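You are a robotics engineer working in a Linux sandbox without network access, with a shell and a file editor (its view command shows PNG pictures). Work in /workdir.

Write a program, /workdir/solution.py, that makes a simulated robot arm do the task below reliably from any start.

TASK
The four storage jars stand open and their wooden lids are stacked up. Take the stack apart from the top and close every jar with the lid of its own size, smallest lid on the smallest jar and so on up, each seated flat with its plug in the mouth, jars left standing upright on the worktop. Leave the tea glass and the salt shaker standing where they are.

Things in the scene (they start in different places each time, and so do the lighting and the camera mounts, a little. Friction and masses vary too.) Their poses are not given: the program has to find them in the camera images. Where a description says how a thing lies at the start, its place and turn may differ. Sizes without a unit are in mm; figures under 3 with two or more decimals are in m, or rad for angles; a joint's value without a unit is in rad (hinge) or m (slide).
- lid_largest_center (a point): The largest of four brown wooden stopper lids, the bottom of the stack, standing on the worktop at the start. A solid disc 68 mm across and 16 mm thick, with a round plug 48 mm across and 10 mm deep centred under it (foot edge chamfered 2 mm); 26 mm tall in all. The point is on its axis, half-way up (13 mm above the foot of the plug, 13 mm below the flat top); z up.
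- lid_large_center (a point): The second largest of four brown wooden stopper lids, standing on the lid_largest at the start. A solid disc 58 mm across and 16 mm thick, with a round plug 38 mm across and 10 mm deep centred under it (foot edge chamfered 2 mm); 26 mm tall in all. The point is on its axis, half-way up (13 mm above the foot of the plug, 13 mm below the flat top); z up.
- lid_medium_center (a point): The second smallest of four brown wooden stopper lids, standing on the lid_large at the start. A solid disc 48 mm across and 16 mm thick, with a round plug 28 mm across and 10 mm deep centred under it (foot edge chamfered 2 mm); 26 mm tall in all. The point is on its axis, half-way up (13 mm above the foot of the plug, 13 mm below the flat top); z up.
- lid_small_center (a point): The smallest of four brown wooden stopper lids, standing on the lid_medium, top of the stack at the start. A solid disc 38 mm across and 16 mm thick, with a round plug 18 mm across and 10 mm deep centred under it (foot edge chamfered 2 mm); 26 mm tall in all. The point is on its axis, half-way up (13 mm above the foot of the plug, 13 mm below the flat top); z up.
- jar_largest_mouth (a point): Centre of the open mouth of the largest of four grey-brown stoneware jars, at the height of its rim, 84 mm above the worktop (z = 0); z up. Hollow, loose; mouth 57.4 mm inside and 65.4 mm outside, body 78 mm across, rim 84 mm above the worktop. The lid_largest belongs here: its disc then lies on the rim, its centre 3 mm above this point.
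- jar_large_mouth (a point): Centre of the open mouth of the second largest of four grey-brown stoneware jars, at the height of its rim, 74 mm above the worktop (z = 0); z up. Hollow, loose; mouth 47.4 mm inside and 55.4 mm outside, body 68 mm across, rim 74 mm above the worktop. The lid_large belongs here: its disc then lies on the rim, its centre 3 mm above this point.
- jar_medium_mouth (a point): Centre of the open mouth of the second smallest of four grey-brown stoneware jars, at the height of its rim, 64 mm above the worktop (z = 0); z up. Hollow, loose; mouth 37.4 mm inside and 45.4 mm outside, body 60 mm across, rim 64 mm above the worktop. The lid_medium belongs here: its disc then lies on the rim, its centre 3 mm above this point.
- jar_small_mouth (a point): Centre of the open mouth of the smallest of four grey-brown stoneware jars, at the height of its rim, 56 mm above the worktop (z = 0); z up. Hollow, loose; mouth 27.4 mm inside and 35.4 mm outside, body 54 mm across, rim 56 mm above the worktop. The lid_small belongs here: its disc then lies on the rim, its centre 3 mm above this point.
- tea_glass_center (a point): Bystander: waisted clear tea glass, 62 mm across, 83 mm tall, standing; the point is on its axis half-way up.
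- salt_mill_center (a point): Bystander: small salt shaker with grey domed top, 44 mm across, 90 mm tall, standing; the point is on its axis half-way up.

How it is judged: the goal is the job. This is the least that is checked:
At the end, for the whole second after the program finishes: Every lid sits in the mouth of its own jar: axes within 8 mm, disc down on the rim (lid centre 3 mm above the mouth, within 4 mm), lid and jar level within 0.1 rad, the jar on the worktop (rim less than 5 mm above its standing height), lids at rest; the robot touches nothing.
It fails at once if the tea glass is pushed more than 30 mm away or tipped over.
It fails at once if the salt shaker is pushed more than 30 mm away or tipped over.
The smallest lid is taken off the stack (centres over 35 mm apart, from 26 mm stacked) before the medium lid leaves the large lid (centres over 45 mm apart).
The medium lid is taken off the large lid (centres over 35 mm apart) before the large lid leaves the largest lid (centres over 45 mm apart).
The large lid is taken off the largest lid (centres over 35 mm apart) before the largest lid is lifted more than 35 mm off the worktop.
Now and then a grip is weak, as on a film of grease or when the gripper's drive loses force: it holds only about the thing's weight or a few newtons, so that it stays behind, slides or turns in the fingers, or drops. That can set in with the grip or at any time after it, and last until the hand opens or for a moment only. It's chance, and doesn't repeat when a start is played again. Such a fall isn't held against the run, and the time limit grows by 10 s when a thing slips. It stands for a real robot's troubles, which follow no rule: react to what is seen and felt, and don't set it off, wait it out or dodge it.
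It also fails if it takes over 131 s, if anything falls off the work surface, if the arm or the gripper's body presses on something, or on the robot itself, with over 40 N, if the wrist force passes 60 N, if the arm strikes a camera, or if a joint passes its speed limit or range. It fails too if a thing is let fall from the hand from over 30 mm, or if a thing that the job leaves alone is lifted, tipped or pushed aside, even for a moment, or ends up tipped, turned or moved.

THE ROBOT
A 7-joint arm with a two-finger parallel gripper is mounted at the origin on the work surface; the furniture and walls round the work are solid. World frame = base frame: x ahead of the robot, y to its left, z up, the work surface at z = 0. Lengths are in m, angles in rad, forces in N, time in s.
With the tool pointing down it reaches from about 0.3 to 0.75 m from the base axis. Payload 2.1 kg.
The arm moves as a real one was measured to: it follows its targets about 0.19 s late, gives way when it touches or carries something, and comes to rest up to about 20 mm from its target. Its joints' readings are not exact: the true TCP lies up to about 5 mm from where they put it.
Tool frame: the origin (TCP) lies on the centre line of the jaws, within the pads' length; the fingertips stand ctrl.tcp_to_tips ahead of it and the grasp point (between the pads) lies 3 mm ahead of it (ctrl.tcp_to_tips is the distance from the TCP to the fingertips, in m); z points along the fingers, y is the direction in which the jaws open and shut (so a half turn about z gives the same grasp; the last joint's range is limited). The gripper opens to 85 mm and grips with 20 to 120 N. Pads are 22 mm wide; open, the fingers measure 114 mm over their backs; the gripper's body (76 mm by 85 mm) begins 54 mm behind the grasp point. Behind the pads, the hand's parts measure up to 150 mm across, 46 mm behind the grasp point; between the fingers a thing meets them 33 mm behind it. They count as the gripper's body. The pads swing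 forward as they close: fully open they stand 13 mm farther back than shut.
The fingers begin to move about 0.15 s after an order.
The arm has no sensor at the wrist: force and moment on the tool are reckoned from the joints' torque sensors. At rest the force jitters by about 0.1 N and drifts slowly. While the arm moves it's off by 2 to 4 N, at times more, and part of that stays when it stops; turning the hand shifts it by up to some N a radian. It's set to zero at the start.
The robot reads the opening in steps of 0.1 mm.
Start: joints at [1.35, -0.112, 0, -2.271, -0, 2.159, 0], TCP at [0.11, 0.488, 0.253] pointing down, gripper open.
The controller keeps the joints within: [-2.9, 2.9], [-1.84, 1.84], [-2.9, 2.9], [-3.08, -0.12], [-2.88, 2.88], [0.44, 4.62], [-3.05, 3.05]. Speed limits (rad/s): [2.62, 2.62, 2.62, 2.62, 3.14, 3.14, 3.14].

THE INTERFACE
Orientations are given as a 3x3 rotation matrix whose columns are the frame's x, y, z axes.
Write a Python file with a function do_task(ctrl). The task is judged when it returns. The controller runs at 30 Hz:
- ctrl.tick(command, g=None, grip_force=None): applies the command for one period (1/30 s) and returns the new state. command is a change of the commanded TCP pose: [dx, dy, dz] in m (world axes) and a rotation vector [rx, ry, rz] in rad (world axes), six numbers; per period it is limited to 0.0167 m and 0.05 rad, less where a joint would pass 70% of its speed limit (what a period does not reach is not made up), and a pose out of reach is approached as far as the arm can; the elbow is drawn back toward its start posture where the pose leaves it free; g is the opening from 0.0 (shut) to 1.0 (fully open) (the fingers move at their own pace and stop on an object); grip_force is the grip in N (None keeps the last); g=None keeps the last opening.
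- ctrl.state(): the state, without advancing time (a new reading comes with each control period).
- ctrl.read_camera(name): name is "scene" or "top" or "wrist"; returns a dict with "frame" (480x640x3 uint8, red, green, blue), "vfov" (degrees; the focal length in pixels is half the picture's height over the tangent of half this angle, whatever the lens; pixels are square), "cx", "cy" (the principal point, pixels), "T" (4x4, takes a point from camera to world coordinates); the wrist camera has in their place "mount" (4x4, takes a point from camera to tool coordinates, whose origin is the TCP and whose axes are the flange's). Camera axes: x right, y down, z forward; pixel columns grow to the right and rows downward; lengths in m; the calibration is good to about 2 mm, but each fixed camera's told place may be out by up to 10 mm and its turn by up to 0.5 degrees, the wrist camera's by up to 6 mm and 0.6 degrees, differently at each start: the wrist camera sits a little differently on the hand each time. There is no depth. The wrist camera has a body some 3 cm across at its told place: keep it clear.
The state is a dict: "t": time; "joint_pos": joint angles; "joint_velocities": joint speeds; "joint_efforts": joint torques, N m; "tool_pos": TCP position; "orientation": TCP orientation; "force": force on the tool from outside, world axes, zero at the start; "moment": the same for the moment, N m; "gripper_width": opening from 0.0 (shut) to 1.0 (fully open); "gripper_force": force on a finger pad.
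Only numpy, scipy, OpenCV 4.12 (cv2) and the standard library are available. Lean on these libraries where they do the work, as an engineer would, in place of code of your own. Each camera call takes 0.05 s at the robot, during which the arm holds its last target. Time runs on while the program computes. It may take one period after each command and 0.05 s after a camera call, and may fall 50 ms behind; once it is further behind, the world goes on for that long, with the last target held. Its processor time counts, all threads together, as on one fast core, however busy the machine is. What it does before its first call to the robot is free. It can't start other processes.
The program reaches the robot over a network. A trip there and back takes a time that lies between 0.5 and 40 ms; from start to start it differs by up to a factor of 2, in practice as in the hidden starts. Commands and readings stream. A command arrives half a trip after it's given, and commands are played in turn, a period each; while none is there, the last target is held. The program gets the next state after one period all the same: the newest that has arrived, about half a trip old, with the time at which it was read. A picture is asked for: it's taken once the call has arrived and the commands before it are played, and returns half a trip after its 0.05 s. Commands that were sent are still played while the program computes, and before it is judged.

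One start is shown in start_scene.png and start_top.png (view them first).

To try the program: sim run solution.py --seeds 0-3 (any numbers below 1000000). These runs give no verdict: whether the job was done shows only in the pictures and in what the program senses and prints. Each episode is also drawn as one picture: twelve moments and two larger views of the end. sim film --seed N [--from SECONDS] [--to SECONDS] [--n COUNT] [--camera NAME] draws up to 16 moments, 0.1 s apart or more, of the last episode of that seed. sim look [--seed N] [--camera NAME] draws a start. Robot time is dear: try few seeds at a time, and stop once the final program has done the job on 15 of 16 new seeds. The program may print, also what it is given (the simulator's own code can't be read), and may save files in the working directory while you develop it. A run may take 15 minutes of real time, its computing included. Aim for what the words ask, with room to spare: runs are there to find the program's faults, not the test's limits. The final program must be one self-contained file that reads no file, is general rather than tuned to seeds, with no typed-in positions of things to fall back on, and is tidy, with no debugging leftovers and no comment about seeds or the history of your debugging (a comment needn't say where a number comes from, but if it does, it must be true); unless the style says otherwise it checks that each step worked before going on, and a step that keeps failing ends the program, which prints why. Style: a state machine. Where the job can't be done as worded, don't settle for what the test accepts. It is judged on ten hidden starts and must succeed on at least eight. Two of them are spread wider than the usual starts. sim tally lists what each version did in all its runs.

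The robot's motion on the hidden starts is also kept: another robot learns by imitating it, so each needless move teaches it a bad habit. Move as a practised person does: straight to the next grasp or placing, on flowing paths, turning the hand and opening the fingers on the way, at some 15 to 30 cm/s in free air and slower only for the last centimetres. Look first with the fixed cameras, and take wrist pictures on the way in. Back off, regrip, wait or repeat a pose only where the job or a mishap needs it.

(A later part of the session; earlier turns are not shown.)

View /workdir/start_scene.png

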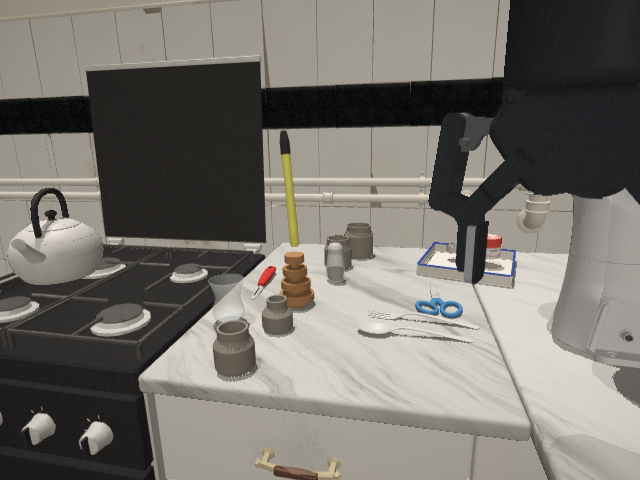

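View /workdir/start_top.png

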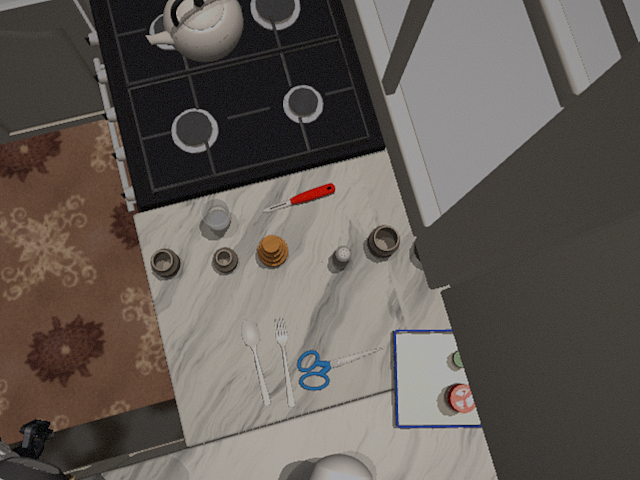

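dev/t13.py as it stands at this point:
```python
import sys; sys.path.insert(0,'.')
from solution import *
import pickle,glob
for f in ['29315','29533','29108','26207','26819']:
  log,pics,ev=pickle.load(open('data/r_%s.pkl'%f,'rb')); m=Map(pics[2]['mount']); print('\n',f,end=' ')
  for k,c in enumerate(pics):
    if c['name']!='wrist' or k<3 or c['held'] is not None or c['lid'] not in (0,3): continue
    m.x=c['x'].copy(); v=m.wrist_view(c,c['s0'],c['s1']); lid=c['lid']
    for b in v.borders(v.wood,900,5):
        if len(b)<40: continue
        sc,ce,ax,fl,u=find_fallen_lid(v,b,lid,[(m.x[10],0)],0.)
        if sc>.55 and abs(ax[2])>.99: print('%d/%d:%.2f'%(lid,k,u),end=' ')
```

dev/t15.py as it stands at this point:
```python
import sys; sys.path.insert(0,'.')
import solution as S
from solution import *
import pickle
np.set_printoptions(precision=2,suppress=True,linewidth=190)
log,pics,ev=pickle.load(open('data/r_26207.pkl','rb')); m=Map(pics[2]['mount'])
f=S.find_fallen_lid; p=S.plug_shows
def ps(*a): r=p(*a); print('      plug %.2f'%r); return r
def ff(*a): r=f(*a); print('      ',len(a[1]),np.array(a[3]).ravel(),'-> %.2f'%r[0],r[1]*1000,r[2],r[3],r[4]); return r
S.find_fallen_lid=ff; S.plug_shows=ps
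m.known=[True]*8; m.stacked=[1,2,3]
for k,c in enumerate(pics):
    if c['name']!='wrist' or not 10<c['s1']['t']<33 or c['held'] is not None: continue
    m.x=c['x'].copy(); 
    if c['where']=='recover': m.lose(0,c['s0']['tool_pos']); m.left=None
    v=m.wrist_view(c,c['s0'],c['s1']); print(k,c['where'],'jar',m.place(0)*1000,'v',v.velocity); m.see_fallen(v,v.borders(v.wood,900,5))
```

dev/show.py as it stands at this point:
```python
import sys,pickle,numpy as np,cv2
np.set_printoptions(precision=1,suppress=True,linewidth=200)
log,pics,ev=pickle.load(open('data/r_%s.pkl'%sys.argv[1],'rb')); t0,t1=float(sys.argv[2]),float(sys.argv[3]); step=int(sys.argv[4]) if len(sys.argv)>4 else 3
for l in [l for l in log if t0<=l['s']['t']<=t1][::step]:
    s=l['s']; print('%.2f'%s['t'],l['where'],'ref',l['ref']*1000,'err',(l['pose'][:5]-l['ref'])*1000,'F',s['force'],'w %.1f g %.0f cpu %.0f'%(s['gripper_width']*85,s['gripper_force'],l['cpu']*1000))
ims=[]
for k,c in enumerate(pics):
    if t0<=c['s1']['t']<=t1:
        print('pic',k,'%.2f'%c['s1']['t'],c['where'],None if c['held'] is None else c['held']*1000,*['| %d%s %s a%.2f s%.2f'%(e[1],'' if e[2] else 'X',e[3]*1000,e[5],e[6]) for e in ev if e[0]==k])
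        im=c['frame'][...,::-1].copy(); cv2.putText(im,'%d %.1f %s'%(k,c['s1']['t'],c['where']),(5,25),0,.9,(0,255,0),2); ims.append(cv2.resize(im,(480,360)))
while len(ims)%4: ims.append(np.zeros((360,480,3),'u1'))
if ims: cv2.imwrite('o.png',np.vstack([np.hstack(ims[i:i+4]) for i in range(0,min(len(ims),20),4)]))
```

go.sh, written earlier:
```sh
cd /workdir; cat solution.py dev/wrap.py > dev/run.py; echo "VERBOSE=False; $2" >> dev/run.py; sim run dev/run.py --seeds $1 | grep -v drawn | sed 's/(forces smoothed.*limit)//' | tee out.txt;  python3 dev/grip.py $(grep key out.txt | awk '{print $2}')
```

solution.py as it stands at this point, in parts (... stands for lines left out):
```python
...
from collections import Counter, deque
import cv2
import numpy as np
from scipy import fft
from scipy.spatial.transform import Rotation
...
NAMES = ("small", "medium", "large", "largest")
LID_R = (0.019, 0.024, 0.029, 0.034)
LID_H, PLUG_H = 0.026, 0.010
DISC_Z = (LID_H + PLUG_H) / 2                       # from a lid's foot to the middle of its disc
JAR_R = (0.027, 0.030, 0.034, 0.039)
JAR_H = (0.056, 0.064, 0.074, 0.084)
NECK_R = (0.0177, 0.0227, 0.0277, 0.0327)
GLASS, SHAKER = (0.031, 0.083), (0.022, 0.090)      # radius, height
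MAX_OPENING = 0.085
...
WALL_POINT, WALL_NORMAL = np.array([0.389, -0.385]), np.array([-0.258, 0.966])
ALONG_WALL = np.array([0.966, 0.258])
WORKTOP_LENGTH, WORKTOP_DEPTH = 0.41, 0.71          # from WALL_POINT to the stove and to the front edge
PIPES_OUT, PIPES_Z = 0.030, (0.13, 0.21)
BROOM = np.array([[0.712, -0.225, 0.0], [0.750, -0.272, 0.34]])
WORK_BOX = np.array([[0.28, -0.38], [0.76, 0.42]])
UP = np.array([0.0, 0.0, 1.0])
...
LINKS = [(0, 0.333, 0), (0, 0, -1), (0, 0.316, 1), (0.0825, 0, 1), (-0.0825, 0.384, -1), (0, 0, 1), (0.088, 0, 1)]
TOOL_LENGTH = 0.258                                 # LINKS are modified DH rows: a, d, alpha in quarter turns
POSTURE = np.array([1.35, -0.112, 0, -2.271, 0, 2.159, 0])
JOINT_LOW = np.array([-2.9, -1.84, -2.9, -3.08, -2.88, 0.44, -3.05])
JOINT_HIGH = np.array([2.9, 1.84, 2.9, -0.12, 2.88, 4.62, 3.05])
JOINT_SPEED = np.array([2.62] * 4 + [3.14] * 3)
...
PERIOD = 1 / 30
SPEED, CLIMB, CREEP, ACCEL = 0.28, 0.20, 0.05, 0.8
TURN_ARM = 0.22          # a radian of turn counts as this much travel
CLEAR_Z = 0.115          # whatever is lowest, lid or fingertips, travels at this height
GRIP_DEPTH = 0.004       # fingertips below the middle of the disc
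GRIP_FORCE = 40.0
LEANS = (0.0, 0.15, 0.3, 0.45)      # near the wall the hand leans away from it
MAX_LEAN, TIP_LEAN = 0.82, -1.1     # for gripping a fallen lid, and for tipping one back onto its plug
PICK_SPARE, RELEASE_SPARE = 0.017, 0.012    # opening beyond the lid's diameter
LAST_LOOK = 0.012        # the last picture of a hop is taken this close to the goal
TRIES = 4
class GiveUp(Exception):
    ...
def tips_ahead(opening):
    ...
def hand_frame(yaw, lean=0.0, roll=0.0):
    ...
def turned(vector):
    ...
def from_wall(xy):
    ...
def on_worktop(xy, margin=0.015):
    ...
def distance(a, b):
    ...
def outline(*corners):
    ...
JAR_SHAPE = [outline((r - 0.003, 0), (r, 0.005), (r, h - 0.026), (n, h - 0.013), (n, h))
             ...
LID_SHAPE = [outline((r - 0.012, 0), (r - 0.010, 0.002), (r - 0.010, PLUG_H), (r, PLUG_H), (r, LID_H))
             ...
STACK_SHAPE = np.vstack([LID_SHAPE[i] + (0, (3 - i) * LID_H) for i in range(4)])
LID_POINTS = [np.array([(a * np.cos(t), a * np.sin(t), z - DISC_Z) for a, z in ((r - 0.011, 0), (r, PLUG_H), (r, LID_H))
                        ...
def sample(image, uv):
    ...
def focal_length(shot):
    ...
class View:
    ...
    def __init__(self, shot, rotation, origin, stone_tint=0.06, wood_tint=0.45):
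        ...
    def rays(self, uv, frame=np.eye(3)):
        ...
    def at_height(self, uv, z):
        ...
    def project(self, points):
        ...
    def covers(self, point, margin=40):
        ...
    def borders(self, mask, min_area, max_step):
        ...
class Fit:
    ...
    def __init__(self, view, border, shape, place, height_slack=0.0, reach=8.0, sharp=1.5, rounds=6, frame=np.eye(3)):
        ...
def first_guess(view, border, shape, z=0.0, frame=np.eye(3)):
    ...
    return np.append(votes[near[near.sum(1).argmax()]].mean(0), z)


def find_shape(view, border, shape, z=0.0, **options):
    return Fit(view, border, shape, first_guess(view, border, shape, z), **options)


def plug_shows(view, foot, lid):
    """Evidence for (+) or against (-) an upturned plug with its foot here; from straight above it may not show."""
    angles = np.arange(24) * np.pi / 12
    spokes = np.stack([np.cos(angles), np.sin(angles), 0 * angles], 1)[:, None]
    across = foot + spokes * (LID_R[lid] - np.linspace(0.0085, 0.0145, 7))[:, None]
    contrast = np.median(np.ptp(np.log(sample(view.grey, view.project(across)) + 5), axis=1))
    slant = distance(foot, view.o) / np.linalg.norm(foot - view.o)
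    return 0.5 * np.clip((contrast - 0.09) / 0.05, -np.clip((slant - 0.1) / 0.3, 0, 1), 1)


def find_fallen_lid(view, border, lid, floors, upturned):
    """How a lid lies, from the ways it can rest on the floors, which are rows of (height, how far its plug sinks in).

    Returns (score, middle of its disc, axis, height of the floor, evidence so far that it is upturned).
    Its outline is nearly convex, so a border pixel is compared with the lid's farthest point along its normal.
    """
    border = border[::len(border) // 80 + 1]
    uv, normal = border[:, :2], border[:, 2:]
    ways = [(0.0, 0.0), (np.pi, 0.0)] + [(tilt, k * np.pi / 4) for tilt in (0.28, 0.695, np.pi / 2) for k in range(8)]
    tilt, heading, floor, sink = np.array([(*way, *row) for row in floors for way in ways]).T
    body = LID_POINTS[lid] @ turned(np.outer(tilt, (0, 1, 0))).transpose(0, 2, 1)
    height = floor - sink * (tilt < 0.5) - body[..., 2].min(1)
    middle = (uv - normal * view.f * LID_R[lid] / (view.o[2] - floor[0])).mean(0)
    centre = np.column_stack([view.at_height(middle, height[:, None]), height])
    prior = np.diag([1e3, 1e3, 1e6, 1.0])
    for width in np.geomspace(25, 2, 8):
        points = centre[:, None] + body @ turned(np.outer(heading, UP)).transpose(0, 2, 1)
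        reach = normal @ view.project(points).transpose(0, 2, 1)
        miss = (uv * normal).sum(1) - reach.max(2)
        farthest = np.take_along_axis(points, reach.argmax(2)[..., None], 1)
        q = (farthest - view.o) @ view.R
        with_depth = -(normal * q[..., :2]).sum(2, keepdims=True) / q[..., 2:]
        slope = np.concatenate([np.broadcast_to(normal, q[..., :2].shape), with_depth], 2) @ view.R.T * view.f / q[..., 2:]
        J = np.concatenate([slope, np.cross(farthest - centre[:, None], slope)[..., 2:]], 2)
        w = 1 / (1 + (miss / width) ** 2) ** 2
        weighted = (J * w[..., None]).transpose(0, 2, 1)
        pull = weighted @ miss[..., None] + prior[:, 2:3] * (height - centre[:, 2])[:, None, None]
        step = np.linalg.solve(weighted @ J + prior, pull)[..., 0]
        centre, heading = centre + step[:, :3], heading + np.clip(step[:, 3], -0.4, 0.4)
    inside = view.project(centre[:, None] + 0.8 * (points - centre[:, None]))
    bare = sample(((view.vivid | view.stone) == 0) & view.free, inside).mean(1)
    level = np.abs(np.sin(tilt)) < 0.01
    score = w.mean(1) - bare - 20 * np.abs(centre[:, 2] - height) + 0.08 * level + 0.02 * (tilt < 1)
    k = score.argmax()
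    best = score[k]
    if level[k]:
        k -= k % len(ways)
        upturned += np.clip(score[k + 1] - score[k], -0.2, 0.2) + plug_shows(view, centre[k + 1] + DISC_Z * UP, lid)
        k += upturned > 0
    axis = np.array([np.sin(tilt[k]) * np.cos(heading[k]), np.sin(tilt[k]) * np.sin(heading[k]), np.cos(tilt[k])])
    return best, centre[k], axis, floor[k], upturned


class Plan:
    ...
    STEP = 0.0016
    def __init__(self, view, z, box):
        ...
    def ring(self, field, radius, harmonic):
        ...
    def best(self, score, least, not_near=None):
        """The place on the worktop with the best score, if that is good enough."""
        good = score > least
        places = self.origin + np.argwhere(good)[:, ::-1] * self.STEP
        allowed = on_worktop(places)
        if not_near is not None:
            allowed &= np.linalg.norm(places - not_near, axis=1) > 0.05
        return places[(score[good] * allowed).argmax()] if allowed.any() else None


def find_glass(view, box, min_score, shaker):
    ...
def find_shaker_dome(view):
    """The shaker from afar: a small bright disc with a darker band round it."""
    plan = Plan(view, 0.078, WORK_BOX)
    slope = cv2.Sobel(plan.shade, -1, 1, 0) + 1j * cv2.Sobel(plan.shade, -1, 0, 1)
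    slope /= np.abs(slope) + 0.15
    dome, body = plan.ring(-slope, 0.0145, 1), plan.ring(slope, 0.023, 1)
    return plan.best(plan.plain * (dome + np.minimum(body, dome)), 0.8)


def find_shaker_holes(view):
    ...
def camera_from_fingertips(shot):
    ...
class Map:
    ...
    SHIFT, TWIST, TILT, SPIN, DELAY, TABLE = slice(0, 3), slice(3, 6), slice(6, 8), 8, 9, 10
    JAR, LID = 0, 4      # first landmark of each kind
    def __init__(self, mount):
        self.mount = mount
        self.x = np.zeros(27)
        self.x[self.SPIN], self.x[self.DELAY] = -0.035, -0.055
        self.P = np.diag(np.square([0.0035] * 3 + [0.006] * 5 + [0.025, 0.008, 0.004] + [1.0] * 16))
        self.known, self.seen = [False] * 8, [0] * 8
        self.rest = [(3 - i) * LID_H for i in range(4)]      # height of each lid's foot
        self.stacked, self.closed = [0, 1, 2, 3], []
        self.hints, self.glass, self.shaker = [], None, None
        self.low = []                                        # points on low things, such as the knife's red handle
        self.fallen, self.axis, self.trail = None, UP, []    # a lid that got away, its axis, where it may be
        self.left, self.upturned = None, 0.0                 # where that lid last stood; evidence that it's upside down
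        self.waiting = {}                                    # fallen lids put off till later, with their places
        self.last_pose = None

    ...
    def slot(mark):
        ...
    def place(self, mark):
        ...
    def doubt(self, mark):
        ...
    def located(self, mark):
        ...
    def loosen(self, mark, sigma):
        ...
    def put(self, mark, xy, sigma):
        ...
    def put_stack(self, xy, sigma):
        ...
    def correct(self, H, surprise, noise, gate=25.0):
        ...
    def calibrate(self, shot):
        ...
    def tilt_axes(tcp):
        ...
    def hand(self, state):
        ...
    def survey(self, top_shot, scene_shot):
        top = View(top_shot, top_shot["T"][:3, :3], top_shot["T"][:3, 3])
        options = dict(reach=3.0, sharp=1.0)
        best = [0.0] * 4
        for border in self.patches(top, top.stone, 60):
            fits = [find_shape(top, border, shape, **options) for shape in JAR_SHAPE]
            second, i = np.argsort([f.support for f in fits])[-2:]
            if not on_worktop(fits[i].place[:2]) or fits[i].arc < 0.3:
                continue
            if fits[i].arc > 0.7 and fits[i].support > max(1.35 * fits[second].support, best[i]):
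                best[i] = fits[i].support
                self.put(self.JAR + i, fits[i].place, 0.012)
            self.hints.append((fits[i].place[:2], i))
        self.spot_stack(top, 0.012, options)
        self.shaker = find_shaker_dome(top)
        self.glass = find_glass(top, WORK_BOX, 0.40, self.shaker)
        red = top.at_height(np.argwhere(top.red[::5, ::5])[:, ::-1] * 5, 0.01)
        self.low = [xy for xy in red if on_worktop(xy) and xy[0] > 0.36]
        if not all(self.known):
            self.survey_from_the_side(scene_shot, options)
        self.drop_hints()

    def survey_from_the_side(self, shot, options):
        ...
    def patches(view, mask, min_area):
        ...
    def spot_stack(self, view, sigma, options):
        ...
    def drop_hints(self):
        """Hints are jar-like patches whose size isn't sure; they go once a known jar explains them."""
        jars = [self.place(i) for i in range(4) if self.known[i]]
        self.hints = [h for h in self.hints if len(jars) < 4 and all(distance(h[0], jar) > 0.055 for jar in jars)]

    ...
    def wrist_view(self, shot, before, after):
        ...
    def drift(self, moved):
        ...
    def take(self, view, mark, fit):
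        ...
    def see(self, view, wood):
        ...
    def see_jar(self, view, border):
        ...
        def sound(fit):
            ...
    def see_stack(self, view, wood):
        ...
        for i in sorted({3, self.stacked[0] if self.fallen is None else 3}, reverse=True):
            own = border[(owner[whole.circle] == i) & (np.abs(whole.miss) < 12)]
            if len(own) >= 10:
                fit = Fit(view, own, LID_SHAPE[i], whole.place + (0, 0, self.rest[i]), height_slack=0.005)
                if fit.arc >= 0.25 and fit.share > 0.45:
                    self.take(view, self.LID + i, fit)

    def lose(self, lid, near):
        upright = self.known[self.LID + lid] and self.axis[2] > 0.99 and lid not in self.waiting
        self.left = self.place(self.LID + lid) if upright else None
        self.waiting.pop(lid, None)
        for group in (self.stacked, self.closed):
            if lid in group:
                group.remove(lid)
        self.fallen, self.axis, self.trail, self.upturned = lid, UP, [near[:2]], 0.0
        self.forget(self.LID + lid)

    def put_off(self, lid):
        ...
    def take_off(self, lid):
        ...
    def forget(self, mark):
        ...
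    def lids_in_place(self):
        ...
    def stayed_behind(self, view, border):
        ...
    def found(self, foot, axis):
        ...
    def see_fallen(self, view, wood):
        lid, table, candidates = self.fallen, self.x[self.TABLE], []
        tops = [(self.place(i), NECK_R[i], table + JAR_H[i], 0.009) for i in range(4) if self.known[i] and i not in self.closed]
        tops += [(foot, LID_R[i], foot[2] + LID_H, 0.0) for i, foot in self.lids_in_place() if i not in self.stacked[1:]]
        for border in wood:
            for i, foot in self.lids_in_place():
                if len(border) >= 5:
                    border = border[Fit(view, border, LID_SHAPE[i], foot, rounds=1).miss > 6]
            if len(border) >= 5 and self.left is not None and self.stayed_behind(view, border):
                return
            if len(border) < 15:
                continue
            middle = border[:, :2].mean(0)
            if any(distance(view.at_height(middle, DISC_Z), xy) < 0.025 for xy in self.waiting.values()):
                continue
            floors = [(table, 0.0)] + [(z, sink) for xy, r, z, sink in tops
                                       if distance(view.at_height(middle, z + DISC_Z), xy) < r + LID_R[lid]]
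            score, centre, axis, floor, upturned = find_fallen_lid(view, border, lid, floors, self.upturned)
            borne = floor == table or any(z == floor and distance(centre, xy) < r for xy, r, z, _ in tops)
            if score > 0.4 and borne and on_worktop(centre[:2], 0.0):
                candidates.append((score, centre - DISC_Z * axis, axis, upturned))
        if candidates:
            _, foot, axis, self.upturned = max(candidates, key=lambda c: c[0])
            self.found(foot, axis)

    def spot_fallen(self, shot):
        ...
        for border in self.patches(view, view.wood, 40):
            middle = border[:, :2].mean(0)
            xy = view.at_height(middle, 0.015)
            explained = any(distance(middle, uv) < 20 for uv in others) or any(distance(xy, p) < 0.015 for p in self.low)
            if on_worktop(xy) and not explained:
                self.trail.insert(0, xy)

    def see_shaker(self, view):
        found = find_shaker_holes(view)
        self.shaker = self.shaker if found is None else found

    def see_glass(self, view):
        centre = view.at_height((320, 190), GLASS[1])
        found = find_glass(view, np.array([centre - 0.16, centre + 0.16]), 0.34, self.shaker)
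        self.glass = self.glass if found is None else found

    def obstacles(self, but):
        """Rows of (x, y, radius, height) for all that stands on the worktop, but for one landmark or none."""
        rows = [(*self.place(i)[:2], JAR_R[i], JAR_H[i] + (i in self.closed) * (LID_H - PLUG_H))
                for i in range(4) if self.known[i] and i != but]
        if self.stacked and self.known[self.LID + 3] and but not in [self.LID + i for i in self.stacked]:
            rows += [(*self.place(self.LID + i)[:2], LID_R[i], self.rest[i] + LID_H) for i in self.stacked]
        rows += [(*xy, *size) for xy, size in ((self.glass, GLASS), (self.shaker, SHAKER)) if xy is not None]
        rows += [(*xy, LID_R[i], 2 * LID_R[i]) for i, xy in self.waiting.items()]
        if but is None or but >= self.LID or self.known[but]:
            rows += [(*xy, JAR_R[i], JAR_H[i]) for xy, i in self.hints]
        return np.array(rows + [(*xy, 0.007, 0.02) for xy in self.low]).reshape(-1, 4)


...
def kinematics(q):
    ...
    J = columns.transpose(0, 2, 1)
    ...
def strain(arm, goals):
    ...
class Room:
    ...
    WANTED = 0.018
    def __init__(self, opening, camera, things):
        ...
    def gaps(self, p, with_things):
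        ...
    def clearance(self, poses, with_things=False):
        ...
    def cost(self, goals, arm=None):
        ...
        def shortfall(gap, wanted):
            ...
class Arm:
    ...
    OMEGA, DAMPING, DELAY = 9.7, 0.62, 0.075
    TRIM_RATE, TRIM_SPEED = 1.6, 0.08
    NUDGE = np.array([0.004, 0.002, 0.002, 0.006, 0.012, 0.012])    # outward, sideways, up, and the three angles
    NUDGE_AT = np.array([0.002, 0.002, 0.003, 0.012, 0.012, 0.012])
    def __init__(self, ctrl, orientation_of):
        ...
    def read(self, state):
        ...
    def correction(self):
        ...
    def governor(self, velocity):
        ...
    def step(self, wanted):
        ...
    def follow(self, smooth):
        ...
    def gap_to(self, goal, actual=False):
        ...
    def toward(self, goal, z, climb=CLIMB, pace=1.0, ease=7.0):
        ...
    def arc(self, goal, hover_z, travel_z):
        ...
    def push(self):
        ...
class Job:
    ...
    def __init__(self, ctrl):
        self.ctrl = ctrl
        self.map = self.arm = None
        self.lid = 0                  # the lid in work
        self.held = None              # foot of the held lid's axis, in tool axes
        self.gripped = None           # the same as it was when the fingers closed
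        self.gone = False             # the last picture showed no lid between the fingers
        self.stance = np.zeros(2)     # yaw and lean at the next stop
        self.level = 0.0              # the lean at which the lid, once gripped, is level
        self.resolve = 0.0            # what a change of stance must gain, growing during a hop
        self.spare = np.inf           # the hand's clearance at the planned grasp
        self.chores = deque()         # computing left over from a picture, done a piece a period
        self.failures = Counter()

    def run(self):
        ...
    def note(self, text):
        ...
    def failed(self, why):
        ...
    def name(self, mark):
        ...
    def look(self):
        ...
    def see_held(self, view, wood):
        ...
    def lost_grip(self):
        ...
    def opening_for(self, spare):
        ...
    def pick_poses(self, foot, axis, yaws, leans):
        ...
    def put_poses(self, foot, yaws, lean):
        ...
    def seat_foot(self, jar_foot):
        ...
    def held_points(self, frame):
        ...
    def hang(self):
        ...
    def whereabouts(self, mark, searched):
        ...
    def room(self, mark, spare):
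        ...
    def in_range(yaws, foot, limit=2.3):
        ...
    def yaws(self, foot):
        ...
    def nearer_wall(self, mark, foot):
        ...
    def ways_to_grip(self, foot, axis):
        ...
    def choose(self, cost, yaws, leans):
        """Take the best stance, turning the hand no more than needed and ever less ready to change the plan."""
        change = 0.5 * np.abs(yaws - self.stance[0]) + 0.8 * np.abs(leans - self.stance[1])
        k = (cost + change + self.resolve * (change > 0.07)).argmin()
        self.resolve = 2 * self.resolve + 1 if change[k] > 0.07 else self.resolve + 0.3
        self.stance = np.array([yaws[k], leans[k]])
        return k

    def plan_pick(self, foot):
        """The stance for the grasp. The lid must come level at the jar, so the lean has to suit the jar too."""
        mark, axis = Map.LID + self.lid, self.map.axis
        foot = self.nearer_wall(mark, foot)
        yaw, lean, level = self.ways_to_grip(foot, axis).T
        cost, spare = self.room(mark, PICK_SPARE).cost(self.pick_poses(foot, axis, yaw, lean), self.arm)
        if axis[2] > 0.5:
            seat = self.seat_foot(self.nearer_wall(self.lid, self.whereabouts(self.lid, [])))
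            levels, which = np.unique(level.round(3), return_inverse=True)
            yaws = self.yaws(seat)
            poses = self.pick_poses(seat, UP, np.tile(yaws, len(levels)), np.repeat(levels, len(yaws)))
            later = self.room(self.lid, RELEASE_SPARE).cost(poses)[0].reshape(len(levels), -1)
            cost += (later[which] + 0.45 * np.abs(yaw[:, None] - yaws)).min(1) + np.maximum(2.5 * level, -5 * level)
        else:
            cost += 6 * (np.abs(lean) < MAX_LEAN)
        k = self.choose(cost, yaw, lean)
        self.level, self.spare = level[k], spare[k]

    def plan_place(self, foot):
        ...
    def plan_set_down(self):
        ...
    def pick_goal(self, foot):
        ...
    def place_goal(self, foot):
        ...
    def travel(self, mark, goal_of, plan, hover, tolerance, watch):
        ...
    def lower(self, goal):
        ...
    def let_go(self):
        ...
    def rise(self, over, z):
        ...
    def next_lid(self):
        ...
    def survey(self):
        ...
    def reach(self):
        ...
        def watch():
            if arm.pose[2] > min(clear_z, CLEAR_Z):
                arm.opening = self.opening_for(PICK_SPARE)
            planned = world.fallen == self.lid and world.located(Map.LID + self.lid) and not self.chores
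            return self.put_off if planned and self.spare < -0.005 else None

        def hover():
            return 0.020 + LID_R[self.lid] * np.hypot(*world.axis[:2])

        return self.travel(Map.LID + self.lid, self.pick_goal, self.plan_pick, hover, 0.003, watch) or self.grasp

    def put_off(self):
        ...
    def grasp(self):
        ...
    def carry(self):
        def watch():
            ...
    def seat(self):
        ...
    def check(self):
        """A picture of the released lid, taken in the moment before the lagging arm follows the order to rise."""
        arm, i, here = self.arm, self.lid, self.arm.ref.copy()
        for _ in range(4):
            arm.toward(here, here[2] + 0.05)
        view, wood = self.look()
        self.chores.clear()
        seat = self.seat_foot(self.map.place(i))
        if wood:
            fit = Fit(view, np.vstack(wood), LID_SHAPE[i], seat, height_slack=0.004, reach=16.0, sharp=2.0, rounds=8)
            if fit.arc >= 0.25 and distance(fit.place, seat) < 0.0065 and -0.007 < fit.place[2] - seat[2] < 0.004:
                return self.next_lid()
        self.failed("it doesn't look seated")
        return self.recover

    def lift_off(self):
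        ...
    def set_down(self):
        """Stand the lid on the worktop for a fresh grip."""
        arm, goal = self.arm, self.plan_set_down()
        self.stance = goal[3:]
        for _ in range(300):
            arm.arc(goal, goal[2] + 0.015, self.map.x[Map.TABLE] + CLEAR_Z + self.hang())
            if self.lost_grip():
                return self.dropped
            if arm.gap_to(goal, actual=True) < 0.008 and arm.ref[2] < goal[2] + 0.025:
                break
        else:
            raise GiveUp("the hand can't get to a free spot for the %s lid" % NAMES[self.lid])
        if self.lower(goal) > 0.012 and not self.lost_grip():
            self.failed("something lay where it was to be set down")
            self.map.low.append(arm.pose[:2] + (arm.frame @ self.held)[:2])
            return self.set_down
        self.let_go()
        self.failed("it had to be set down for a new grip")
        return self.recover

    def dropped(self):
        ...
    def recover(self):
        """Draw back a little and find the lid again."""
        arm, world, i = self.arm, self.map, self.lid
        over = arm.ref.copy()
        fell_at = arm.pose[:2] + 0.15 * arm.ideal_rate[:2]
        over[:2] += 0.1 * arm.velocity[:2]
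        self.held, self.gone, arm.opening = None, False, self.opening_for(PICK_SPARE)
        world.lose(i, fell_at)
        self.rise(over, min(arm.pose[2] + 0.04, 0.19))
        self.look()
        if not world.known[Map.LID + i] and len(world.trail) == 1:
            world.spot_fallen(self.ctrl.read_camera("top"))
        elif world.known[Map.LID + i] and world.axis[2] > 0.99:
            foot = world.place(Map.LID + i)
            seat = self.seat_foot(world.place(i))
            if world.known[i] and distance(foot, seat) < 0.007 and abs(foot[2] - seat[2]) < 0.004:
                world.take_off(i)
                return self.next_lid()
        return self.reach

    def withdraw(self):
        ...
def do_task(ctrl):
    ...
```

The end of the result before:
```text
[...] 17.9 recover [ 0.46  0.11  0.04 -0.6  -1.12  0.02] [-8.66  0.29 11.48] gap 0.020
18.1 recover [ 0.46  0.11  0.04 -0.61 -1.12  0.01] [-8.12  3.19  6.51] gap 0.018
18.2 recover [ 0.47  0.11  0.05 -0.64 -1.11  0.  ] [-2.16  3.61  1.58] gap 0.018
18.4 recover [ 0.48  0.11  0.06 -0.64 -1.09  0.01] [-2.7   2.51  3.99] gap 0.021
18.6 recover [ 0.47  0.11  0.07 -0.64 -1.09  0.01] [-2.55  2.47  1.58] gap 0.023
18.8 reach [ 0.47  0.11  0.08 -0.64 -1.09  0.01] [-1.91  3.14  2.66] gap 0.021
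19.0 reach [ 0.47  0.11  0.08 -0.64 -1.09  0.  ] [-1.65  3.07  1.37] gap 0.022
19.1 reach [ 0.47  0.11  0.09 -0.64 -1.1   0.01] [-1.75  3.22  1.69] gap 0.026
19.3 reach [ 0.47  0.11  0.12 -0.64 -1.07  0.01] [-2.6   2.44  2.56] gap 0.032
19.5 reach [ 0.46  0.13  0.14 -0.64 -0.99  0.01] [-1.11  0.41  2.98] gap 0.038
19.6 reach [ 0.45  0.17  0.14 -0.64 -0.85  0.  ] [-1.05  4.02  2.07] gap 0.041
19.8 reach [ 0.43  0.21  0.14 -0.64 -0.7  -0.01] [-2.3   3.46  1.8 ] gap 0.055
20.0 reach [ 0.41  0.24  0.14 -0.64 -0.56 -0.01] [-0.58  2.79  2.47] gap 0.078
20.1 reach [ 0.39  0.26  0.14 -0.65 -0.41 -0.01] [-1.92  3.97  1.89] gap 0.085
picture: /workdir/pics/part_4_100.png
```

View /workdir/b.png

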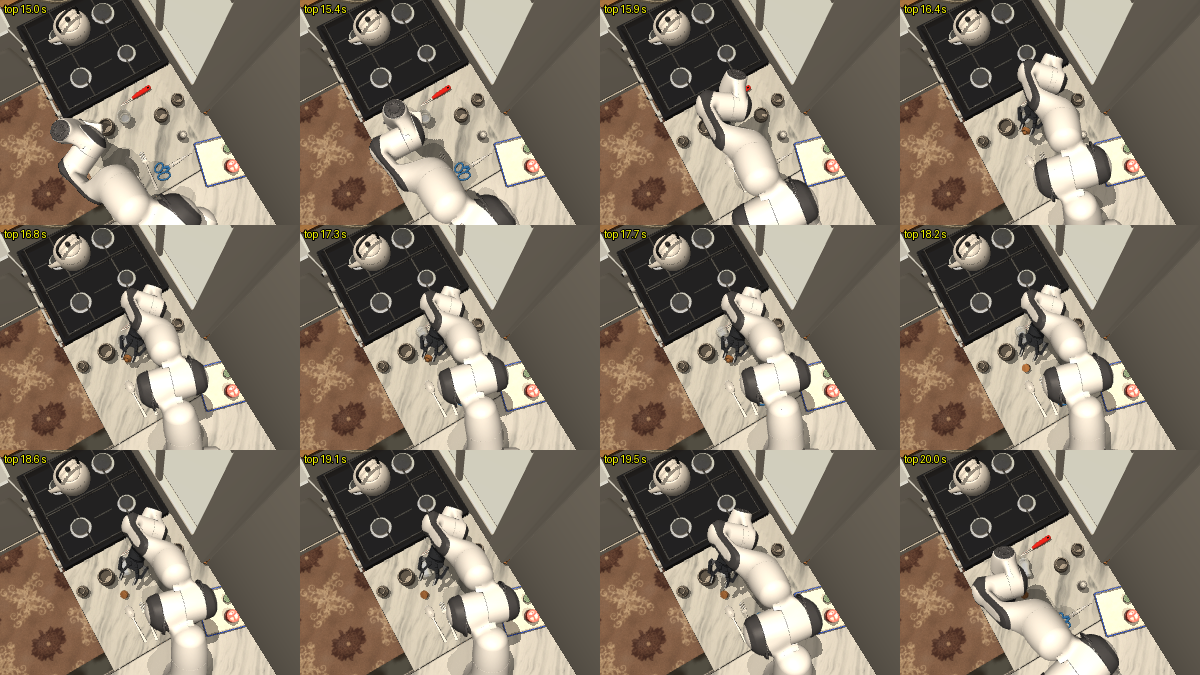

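```bash
cd /workdir && cat > dev/t17.py <<'E'
import sys; sys.path.insert(0,'.')
import solution as S
from solution import *
import pickle,glob
np.set_printoptions(precision=2,suppress=True,linewidth=190)
b=Plan.best; last=[0]
def best(self,score,least,not_near=None):
    r=b(self,score,least,not_near)
    if r is not None: i=((r-self.origin)/self.STEP).round().astype(int); last[0]=score[i[1],i[0]]
    return r
Plan.best=best
for f in sorted(glob.glob('data/r_*')):
    log,pics,ev=pickle.load(open(f,'rb')); m=Map(pics[2]['mount']); m.calibrate(pics[2]); m.survey(pics[0],pics[1]); g=m.glass; ts=last[0]; T=[];F=[]; sh=m.shaker; ds=[]
    for k,c in enumerate(pics):
        if c['name']!='wrist' or k<3: continue
        m.x=c['x'].copy(); v=m.wrist_view(c,c['s0'],c['s1'])
        if v.hand[2,2]>-.85: continue
        centre = v.at_height((320, 190), GLASS[1]); r=find_glass(v,np.array([centre - 0.16, centre + 0.16]), 0.34, m.shaker)
        if r is not None: (T if distance(r,g)<.03 else F).append(round(float(last[0]),2))
        h=find_shaker_holes(v)
        if h is not None: ds.append(int(1000*distance(h,sh)))
    print(f[-9:-4],'top %.2f'%ts,'true',T,'FALSE',F,'shaker',ds)
E
python3 dev/t17.py
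```

```text
26207 top 0.56 true [] FALSE [0.36] shaker []
26731 top 0.48 true [0.36, 0.45, 0.51] FALSE [] shaker [16, 14, 18, 15]
26819 top 0.56 true [0.37] FALSE [] shaker [13]
26823 top 0.47 true [0.45, 0.36, 0.47, 0.54, 0.37, 0.53, 0.53, 0.55, 0.4] FALSE [] shaker []
26829 top 0.50 true [0.38, 0.39, 0.55, 0.34, 0.49, 0.35] FALSE [] shaker []
28054 top 0.50 true [0.51, 0.51, 0.46, 0.54, 0.51, 0.5, 0.45] FALSE [] shaker [4, 3, 6, 5]
29076 top 0.57 true [0.49, 0.41, 0.47, 0.46] FALSE [] shaker [20, 21, 20, 19, 20, 20, 20, 20, 20, 17, 20, 20, 19, 22, 20, 18]
29108 top 0.49 true [] FALSE [] shaker []
29315 top 0.51 true [0.37] FALSE [] shaker [8]
29377 top 0.46 true [0.35] FALSE [] shaker [17]
29533 top 0.52 true [0.5] FALSE [] shaker [2, 1, 3]
29593 top 0.58 true [] FALSE [] shaker [1, 1, 2]
29958 top 0.60 true [0.46, 0.48, 0.43] FALSE [] shaker [14, 15, 14, 14]
```

```bash
cd /workdir && python3 - <<'E'
s=open('solution.py').read()
def rep(a,b):
    global s
    assert s.count(a)==1,(s.count(a),a); s=s.replace(a,b)
rep('''        """The place on the worktop with the best score, if that is good enough."""''','''        """The place on the worktop with the best score, and that score; no place if it isn't good enough."""''')
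rep('''        return places[(score[good] * allowed).argmax()] if allowed.any() else None
''','''        scores = score[good] * allowed
        return (places[scores.argmax()], scores.max()) if allowed.any() else (None, 0.0)
''')
rep("(dome + np.minimum(body, dome)), 0.8)","(dome + np.minimum(body, dome)), 0.8)[0]")
rep('''        self.hints, self.glass, self.shaker = [], None, None
''','''        self.hints = []                                      # jar-like patches whose size isn't sure
        self.from_top, self.from_wrist = {}, {}              # places by camera, of jars, GLASS and SHAKER
        self.glass_score = 0.0
''')
rep('''        """Hints are jar-like patches whose size isn't sure; they go once a known jar explains them."""''','''        """Hints go once a known jar explains them."""''')
rep('''                self.put(self.JAR + i, fits[i].place, 0.012)
''','''                self.put(self.JAR + i, fits[i].place, 0.012)
                self.from_top[i] = fits[i].place[:2]
''')
rep('''        self.shaker = find_shaker_dome(top)
        self.glass = find_glass(top, WORK_BOX, 0.40, self.shaker)
''','''        self.from_top[SHAKER] = find_shaker_dome(top)
        self.from_top[GLASS], self.glass_score = find_glass(top, WORK_BOX, 0.40, self.from_top[SHAKER])
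''')
i=s.index('    def see_shaker(self'); j=s.index('    def obstacles(self')
s=s[:i]+'''    def bystander(self, kind):
        """Where the glass or the shaker stands, if known. The jars tell how far the top camera is out."""
        if kind in self.from_wrist or self.from_top[kind] is None:
            return self.from_wrist.get(kind)
        shifts = [self.place(i)[:2] - self.from_top[i] for i in range(4) if self.seen[i] and i in self.from_top]
        shifts = [shift for shift in shifts if np.hypot(*shift) < 0.035]
        return self.from_top[kind] + (np.mean(shifts, 0) if shifts else 0)

    def see_shaker(self, view):
        found = find_shaker_holes(view)
        if found is not None:
            self.from_wrist[SHAKER] = found

    def see_glass(self, view):
        """A faint ring may refine the glass's place, but only a clearer one than before may move it far."""
        centre = view.at_height((320, 190), GLASS[1])
        found, score = find_glass(view, np.array([centre - 0.16, centre + 0.16]), 0.34, self.bystander(SHAKER))
        if found is not None and (score > self.glass_score or distance(found, self.bystander(GLASS)) < 0.025):
            self.from_wrist[GLASS], self.glass_score = found, max(score, self.glass_score)

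'''+s[j:]
rep('''        rows += [(*xy, *size) for xy, size in ((self.glass, GLASS), (self.shaker, SHAKER)) if xy is not None]
''','''        rows += [(*self.bystander(kind), *kind) for kind in (GLASS, SHAKER) if self.bystander(kind) is not None]
''')
# plug test
rep('''    contrast = np.median(np.ptp(np.log(sample(view.grey, view.project(across)) + 5), axis=1))
''','''    uv = view.project(across)
    on_wood = sample(cv2.erode(view.wood, np.ones((5, 5), np.uint8)), uv).min(1)
    contrast = np.median(on_wood * np.ptp(np.log(sample(view.grey, uv) + 5), axis=1))
''')
rep("plug with its foot here; from","plug centred here; from")
rep("def plug_shows(view, foot, lid):","def plug_shows(view, middle, lid):")
rep("across = foot + spokes","across = middle + spokes")
rep("slant = distance(foot, view.o) / np.linalg.norm(foot - view.o)","slant = distance(middle, view.o) / np.linalg.norm(middle - view.o)")
rep("centre[k + 1] + DISC_Z * UP, lid)","centre[k + 1] + LID_H / 2 * UP, lid)")
rep("borne and on_worktop(centre[:2], 0.0):","borne and on_worktop(centre[:2], 0.02):")
# what is already known about the lid's side
rep("    def lose(self, lid, near):\n","    def lose(self, lid, near, upturned=0.0):\n")
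rep("= lid, UP, [near[:2]], 0.0","= lid, UP, [near[:2]], upturned")
rep("        world.lose(i, fell_at)\n","        world.lose(i, fell_at, -2.0 if self.upright else 0.0)\n        self.upright = False\n")
rep('''        self.stance = np.zeros(2) ''','''        self.upright = False          # the lid was let go plug down, so it can't lie upside down
        self.stance = np.zeros(2) ''')
rep('''        self.failed("it doesn't look seated")
''','''        self.upright = True
        self.failed("it doesn't look seated")
''')
rep('''        self.failed("it had to be set down for a new grip")
''','''        self.upright = abs(self.level - goal[4]) < 0.3
        self.failed("it had to be set down for a new grip")
''')
open('solution.py','w').write(s)
E
python3 dev/t13.py; echo; python3 dev/t15.py | head -12; grep -n "\.glass\b\|\.shaker\b" solution.py
```

```text

 29315 0/7:0.70 0/8:0.70 0/9:0.70 0/10:0.70 0/11:0.70 0/12:0.49 0/13:0.70 0/14:0.70 0/15:0.70 0/16:0.70 0/17:0.70 0/18:0.70 0/19:0.70 0/20:0.70 0/21:0.70 0/24:0.02 0/25:0.08 0/26:-0.37 3/49:-0.59 3/50:-0.61 3/51:-0.49 3/52:-0.44 3/53:-0.48 3/54:-0.52 
 29533 0/8:0.70 0/9:0.70 0/10:0.70 0/11:0.70 0/12:0.70 0/15:-0.19 3/38:-0.59 3/39:-0.58 3/40:0.19 3/41:0.70 3/42:0.70 3/46:-0.10 3/47:-0.39 3/48:-0.53 
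 29108 0/8:0.70 0/9:0.70 0/9:-0.52 0/10:0.70 
 26207 0/21:-0.30 0/23:-0.32 3/46:-0.33 3/47:-0.33 
 26819 3/31:-0.63 3/32:-0.64 3/33:-0.61 
11 recover jar [480.92 327.3    1.47] v [-0.01  0.    0.05]
      plug -0.38
       95 [0.   0.   0.06 0.01] -> 0.83 [481.07 326.67  64.13] [0. 0. 1.] 0.057471297563935694 -0.45983720332990563
12 reach jar [480.9  327.57   2.03] v [-0.01  0.    0.01]
      plug -0.50
       137 [0.   0.   0.06 0.01] -> 0.83 [481.26 326.59  63.75] [ 0. -0.  1.] 0.05803051398088432 -1.0652040559590916
13 reach jar [480.71 328.17   2.61] v [ 0.04 -0.04 -0.13]
      plug -0.21
       92 [0.   0.   0.06 0.01] -> 0.58 [484.   320.08  65.45] [ 0. -0.  1.] 0.05861489454298907 -1.397719822551819
14 recover jar [481.64 328.76   4.26] v [-0.02  0.01  0.01]
       110 [0. 0.] -> 0.30 [416.7  144.69  19.94] [-0.3   0.56  0.77] 0.004258328798413728 0.0
      plug -0.13
```

```bash
cd /workdir && bash dev/go.sh 7,100 "FORCE={('check',0):'recover'}; DROPS={1:25}" | grep -v "^ *[0-9.]*c:"; sim tally | tail -4
```

```text
seed 7: ran (46.85 s, 0.05 s of it while the program computed)
  peaks : {'wrist_N': 8.71, 'joint_speed': 0.65}
  printed:
       forced recover
      8.2 s  small jar closed
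     11.8 s  medium lid: it slipped from the fingers
     20.9 s  medium lid: it had to be set down for a new grip
     31.5 s  medium jar closed
     38.5 s  large jar closed
     44.9 s  largest jar closed
    cal [1.2, -1.8, 1.2, -0.2, -4.6, -0.0, 2.6, -4.4, -31.0, -54.8, 1.1] wall [433, 624, 532, 148, 264]
    key 29108
seed 100: ran (34.47 s, 0.12 s of it while the program computed)
  peaks : {'wrist_N': 6.21, 'joint_speed': 0.34}
  printed:
       forced recover
     11.1 s  small jar closed
     16.6 s  medium lid: it slipped from the fingers
     17.5 s  medium lid: no room to grip it yet
     23.7 s  large jar closed
     30.9 s  largest jar closed
    Stopping: the medium lid has fallen where the hand can't get at it
    cal [-1.8, -0.8, 0.7, -2.1, -5.9, -0.4, 2.0, -2.5, -39.4, -67.3, 0.6] wall [666, 179, 286, 536, 72]
    key 26207
2 run
29108 
26207 
version 16, dev/run.py: 2 runs, on seeds 100,104; peak wrist force 7 N, highest fall 0 mm, largest shift of a thing to be left alone 2 mm
version 17, dev/run.py: 1 runs, on seeds 100; peak wrist force 12 N, highest fall 15 mm, largest shift of a thing to be left alone 66 mm
version 18, dev/run.py: 2 runs, on seeds 7,100; peak wrist force 9 N, highest fall 94 mm, largest shift of a thing to be left alone 2 mm
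The program as it stands hasn't run.
```

```bash
cd /workdir && cp $(ls -t pics/film_*_100.png | head -1) a.png; python3 dev/show.py 26207 16 18 100 | cut -c1-150;  cp o.png b.png;  python3 dev/show.py 26207 30.5 35 100 | cut -c1-150; python3 -c "
import cv2,numpy as np; cv2.imwrite('o.png',np.vstack([cv2.imread('b.png'),cv2.imread('o.png')]))"
```

View /workdir/o.png

```text
16.00 carry ref [  528.2  -203.8   146.7 -1280.    300. ] err [-33.3 -64.1 -13.4  -6.7   0.2] F [-4.1  4.1  0.2] w 46.1 g 41 cpu 3
pic 14 16.18 carry [-5.1  0.  31.9] | 6 [ 2.5 -1.2 -5. ] a0.29 s0.90 | 1 [  6.2   2.9 -10.8] a0.33 s0.58
pic 15 17.47 recover None | 7 [-2.  -1.4  0.2] a0.62 s0.64 | 1 [-2.2 -0.1  0.3] a1.00 s0.79
30.52 seat ref [ 512.9  210.7   96.3 -960.   450. ] err [-0.6  0.2  6.2 -0.2 -1.5] F [-3.   5.8 -0.1] w 66.0 g 45 cpu 3
pic 25 30.96 check None | 3 [-0.9  0.8  3. ] a0.71 s0.76
pic 26 32.04 reach None
pic 27 32.62 reach None | 1 [ 3.9 -7.2 -7.6] a0.71 s0.49
pic 28 33.04 reach None | 1 [ 2.3 -1.1 -5.7] a0.79 s0.77
```

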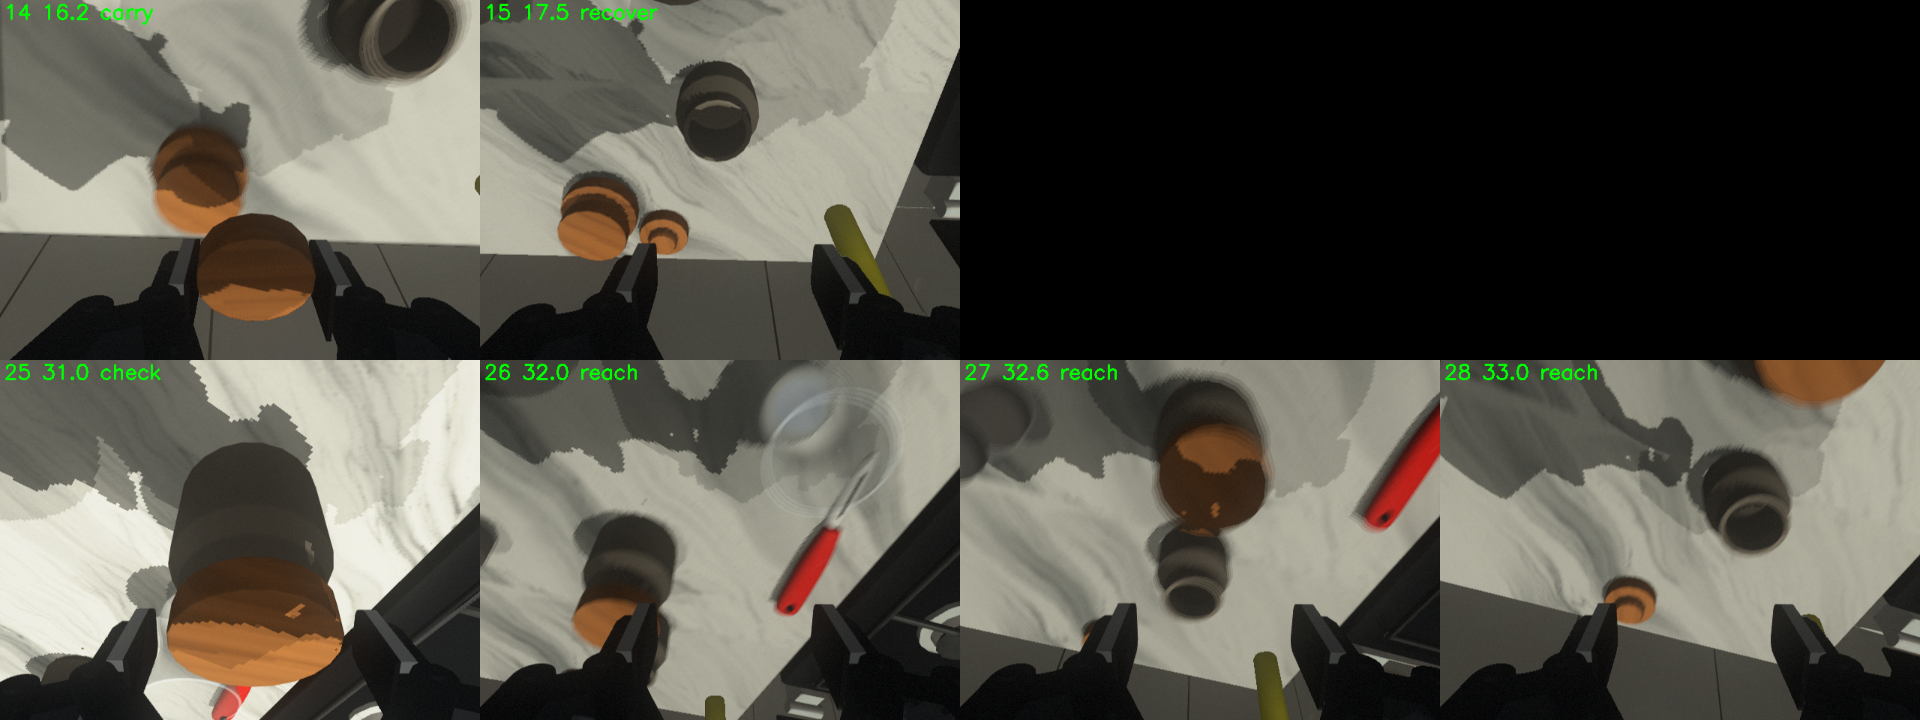

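```bash
cd /workdir && python3 - <<'E'
s=open('solution.py').read()
def rep(a,b):
    global s
    assert s.count(a)==1,(s.count(a),a); s=s.replace(a,b)
rep('''    def plan_pick(self, foot):
        """The stance for the grasp. The lid must come level at the jar, so the lean has to suit the jar too."""
        mark, axis = Map.LID + self.lid, self.map.axis
        foot = self.nearer_wall(mark, foot)
        yaw, lean, level = self.ways_to_grip(foot, axis).T
        cost, spare = self.room(mark, PICK_SPARE).cost(self.pick_poses(foot, axis, yaw, lean), self.arm)
''','''    def rate_grips(self, foot, axis):
        """Cost and clearance of each way to grip. The lid must come level at the jar, so the lean has to suit the jar too."""
        yaw, lean, level = self.ways_to_grip(foot, axis).T
        cost, spare = self.room(Map.LID + self.lid, PICK_SPARE).cost(self.pick_poses(foot, axis, yaw, lean), self.arm)
''')
rep('''        k = self.choose(cost, yaw, lean)
        self.level, self.spare = level[k], spare[k]
''','''        return yaw, lean, level, cost, spare

    def plan_pick(self, foot):
        """The stance for the grasp; where a fallen lid seems to leave no room, one for a closer look from above."""
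        foot = self.nearer_wall(Map.LID + self.lid, foot)
        yaw, lean, level, cost, spare = self.rate_grips(foot, self.map.axis)
        self.cramped = self.map.fallen == self.lid and spare.max() < -0.005
        if self.cramped:
            yaw, lean, level, cost, spare = self.rate_grips(foot + CLEAR_Z * UP, UP)
        self.level = level[self.choose(cost + 100 * (spare < min(spare.max(), -0.005)), yaw, lean)]
''')
rep('''        self.spare = np.inf           # the hand's clearance at the planned grasp
''','''        self.cramped = False          # there is no room to grip the fallen lid
''')
rep('''            planned = world.fallen == self.lid and world.located(Map.LID + self.lid) and not self.chores
            return self.put_off if planned and self.spare < -0.005 else None
''','')
rep('''            return 0.020 + LID_R[self.lid] * np.hypot(*world.axis[:2])

        return self.travel(Map.LID + self.lid, self.pick_goal, self.plan_pick, hover, 0.003, watch) or self.grasp
''','''            return CLEAR_Z if self.cramped else 0.020 + LID_R[self.lid] * np.hypot(*world.axis[:2])

        self.travel(Map.LID + self.lid, self.pick_goal, self.plan_pick, hover, 0.003, watch)
        return self.put_off if self.cramped else self.grasp
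''')
open('solution.py','w').write(s)
E
bash dev/go.sh 100 "DROPS={1:25}" | grep -v "^ *[0-9.]*c:"; sim tally | tail -2
```

```text
seed 100: ran (61.86 s, 0.17 s of it while the program computed)
  peaks : {'wrist_N': 6.81, 'joint_speed': 0.58}
  printed:
     10.4 s  small jar closed
     16.0 s  medium lid: it slipped from the fingers
     18.6 s  medium lid: no room to grip it yet
     23.9 s  large jar closed
     31.4 s  largest jar closed
     40.1 s  medium lid: it had to be set down for a new grip
     49.7 s  medium lid: it had to be set down for a new grip
     59.9 s  medium jar closed
    cal [-1.9, -0.9, 0.6, -2.5, -3.3, -0.4, 4.0, -4.2, -37.8, -68.2, 1.5] wall [671, 185, 291, 541, 78]
    key 26207
1 run
26207 
version 19, dev/run.py: 1 runs, on seeds 100; peak wrist force 7 N, highest fall 44 mm, largest shift of a thing to be left alone 2 mm
The program as it stands hasn't run.
```

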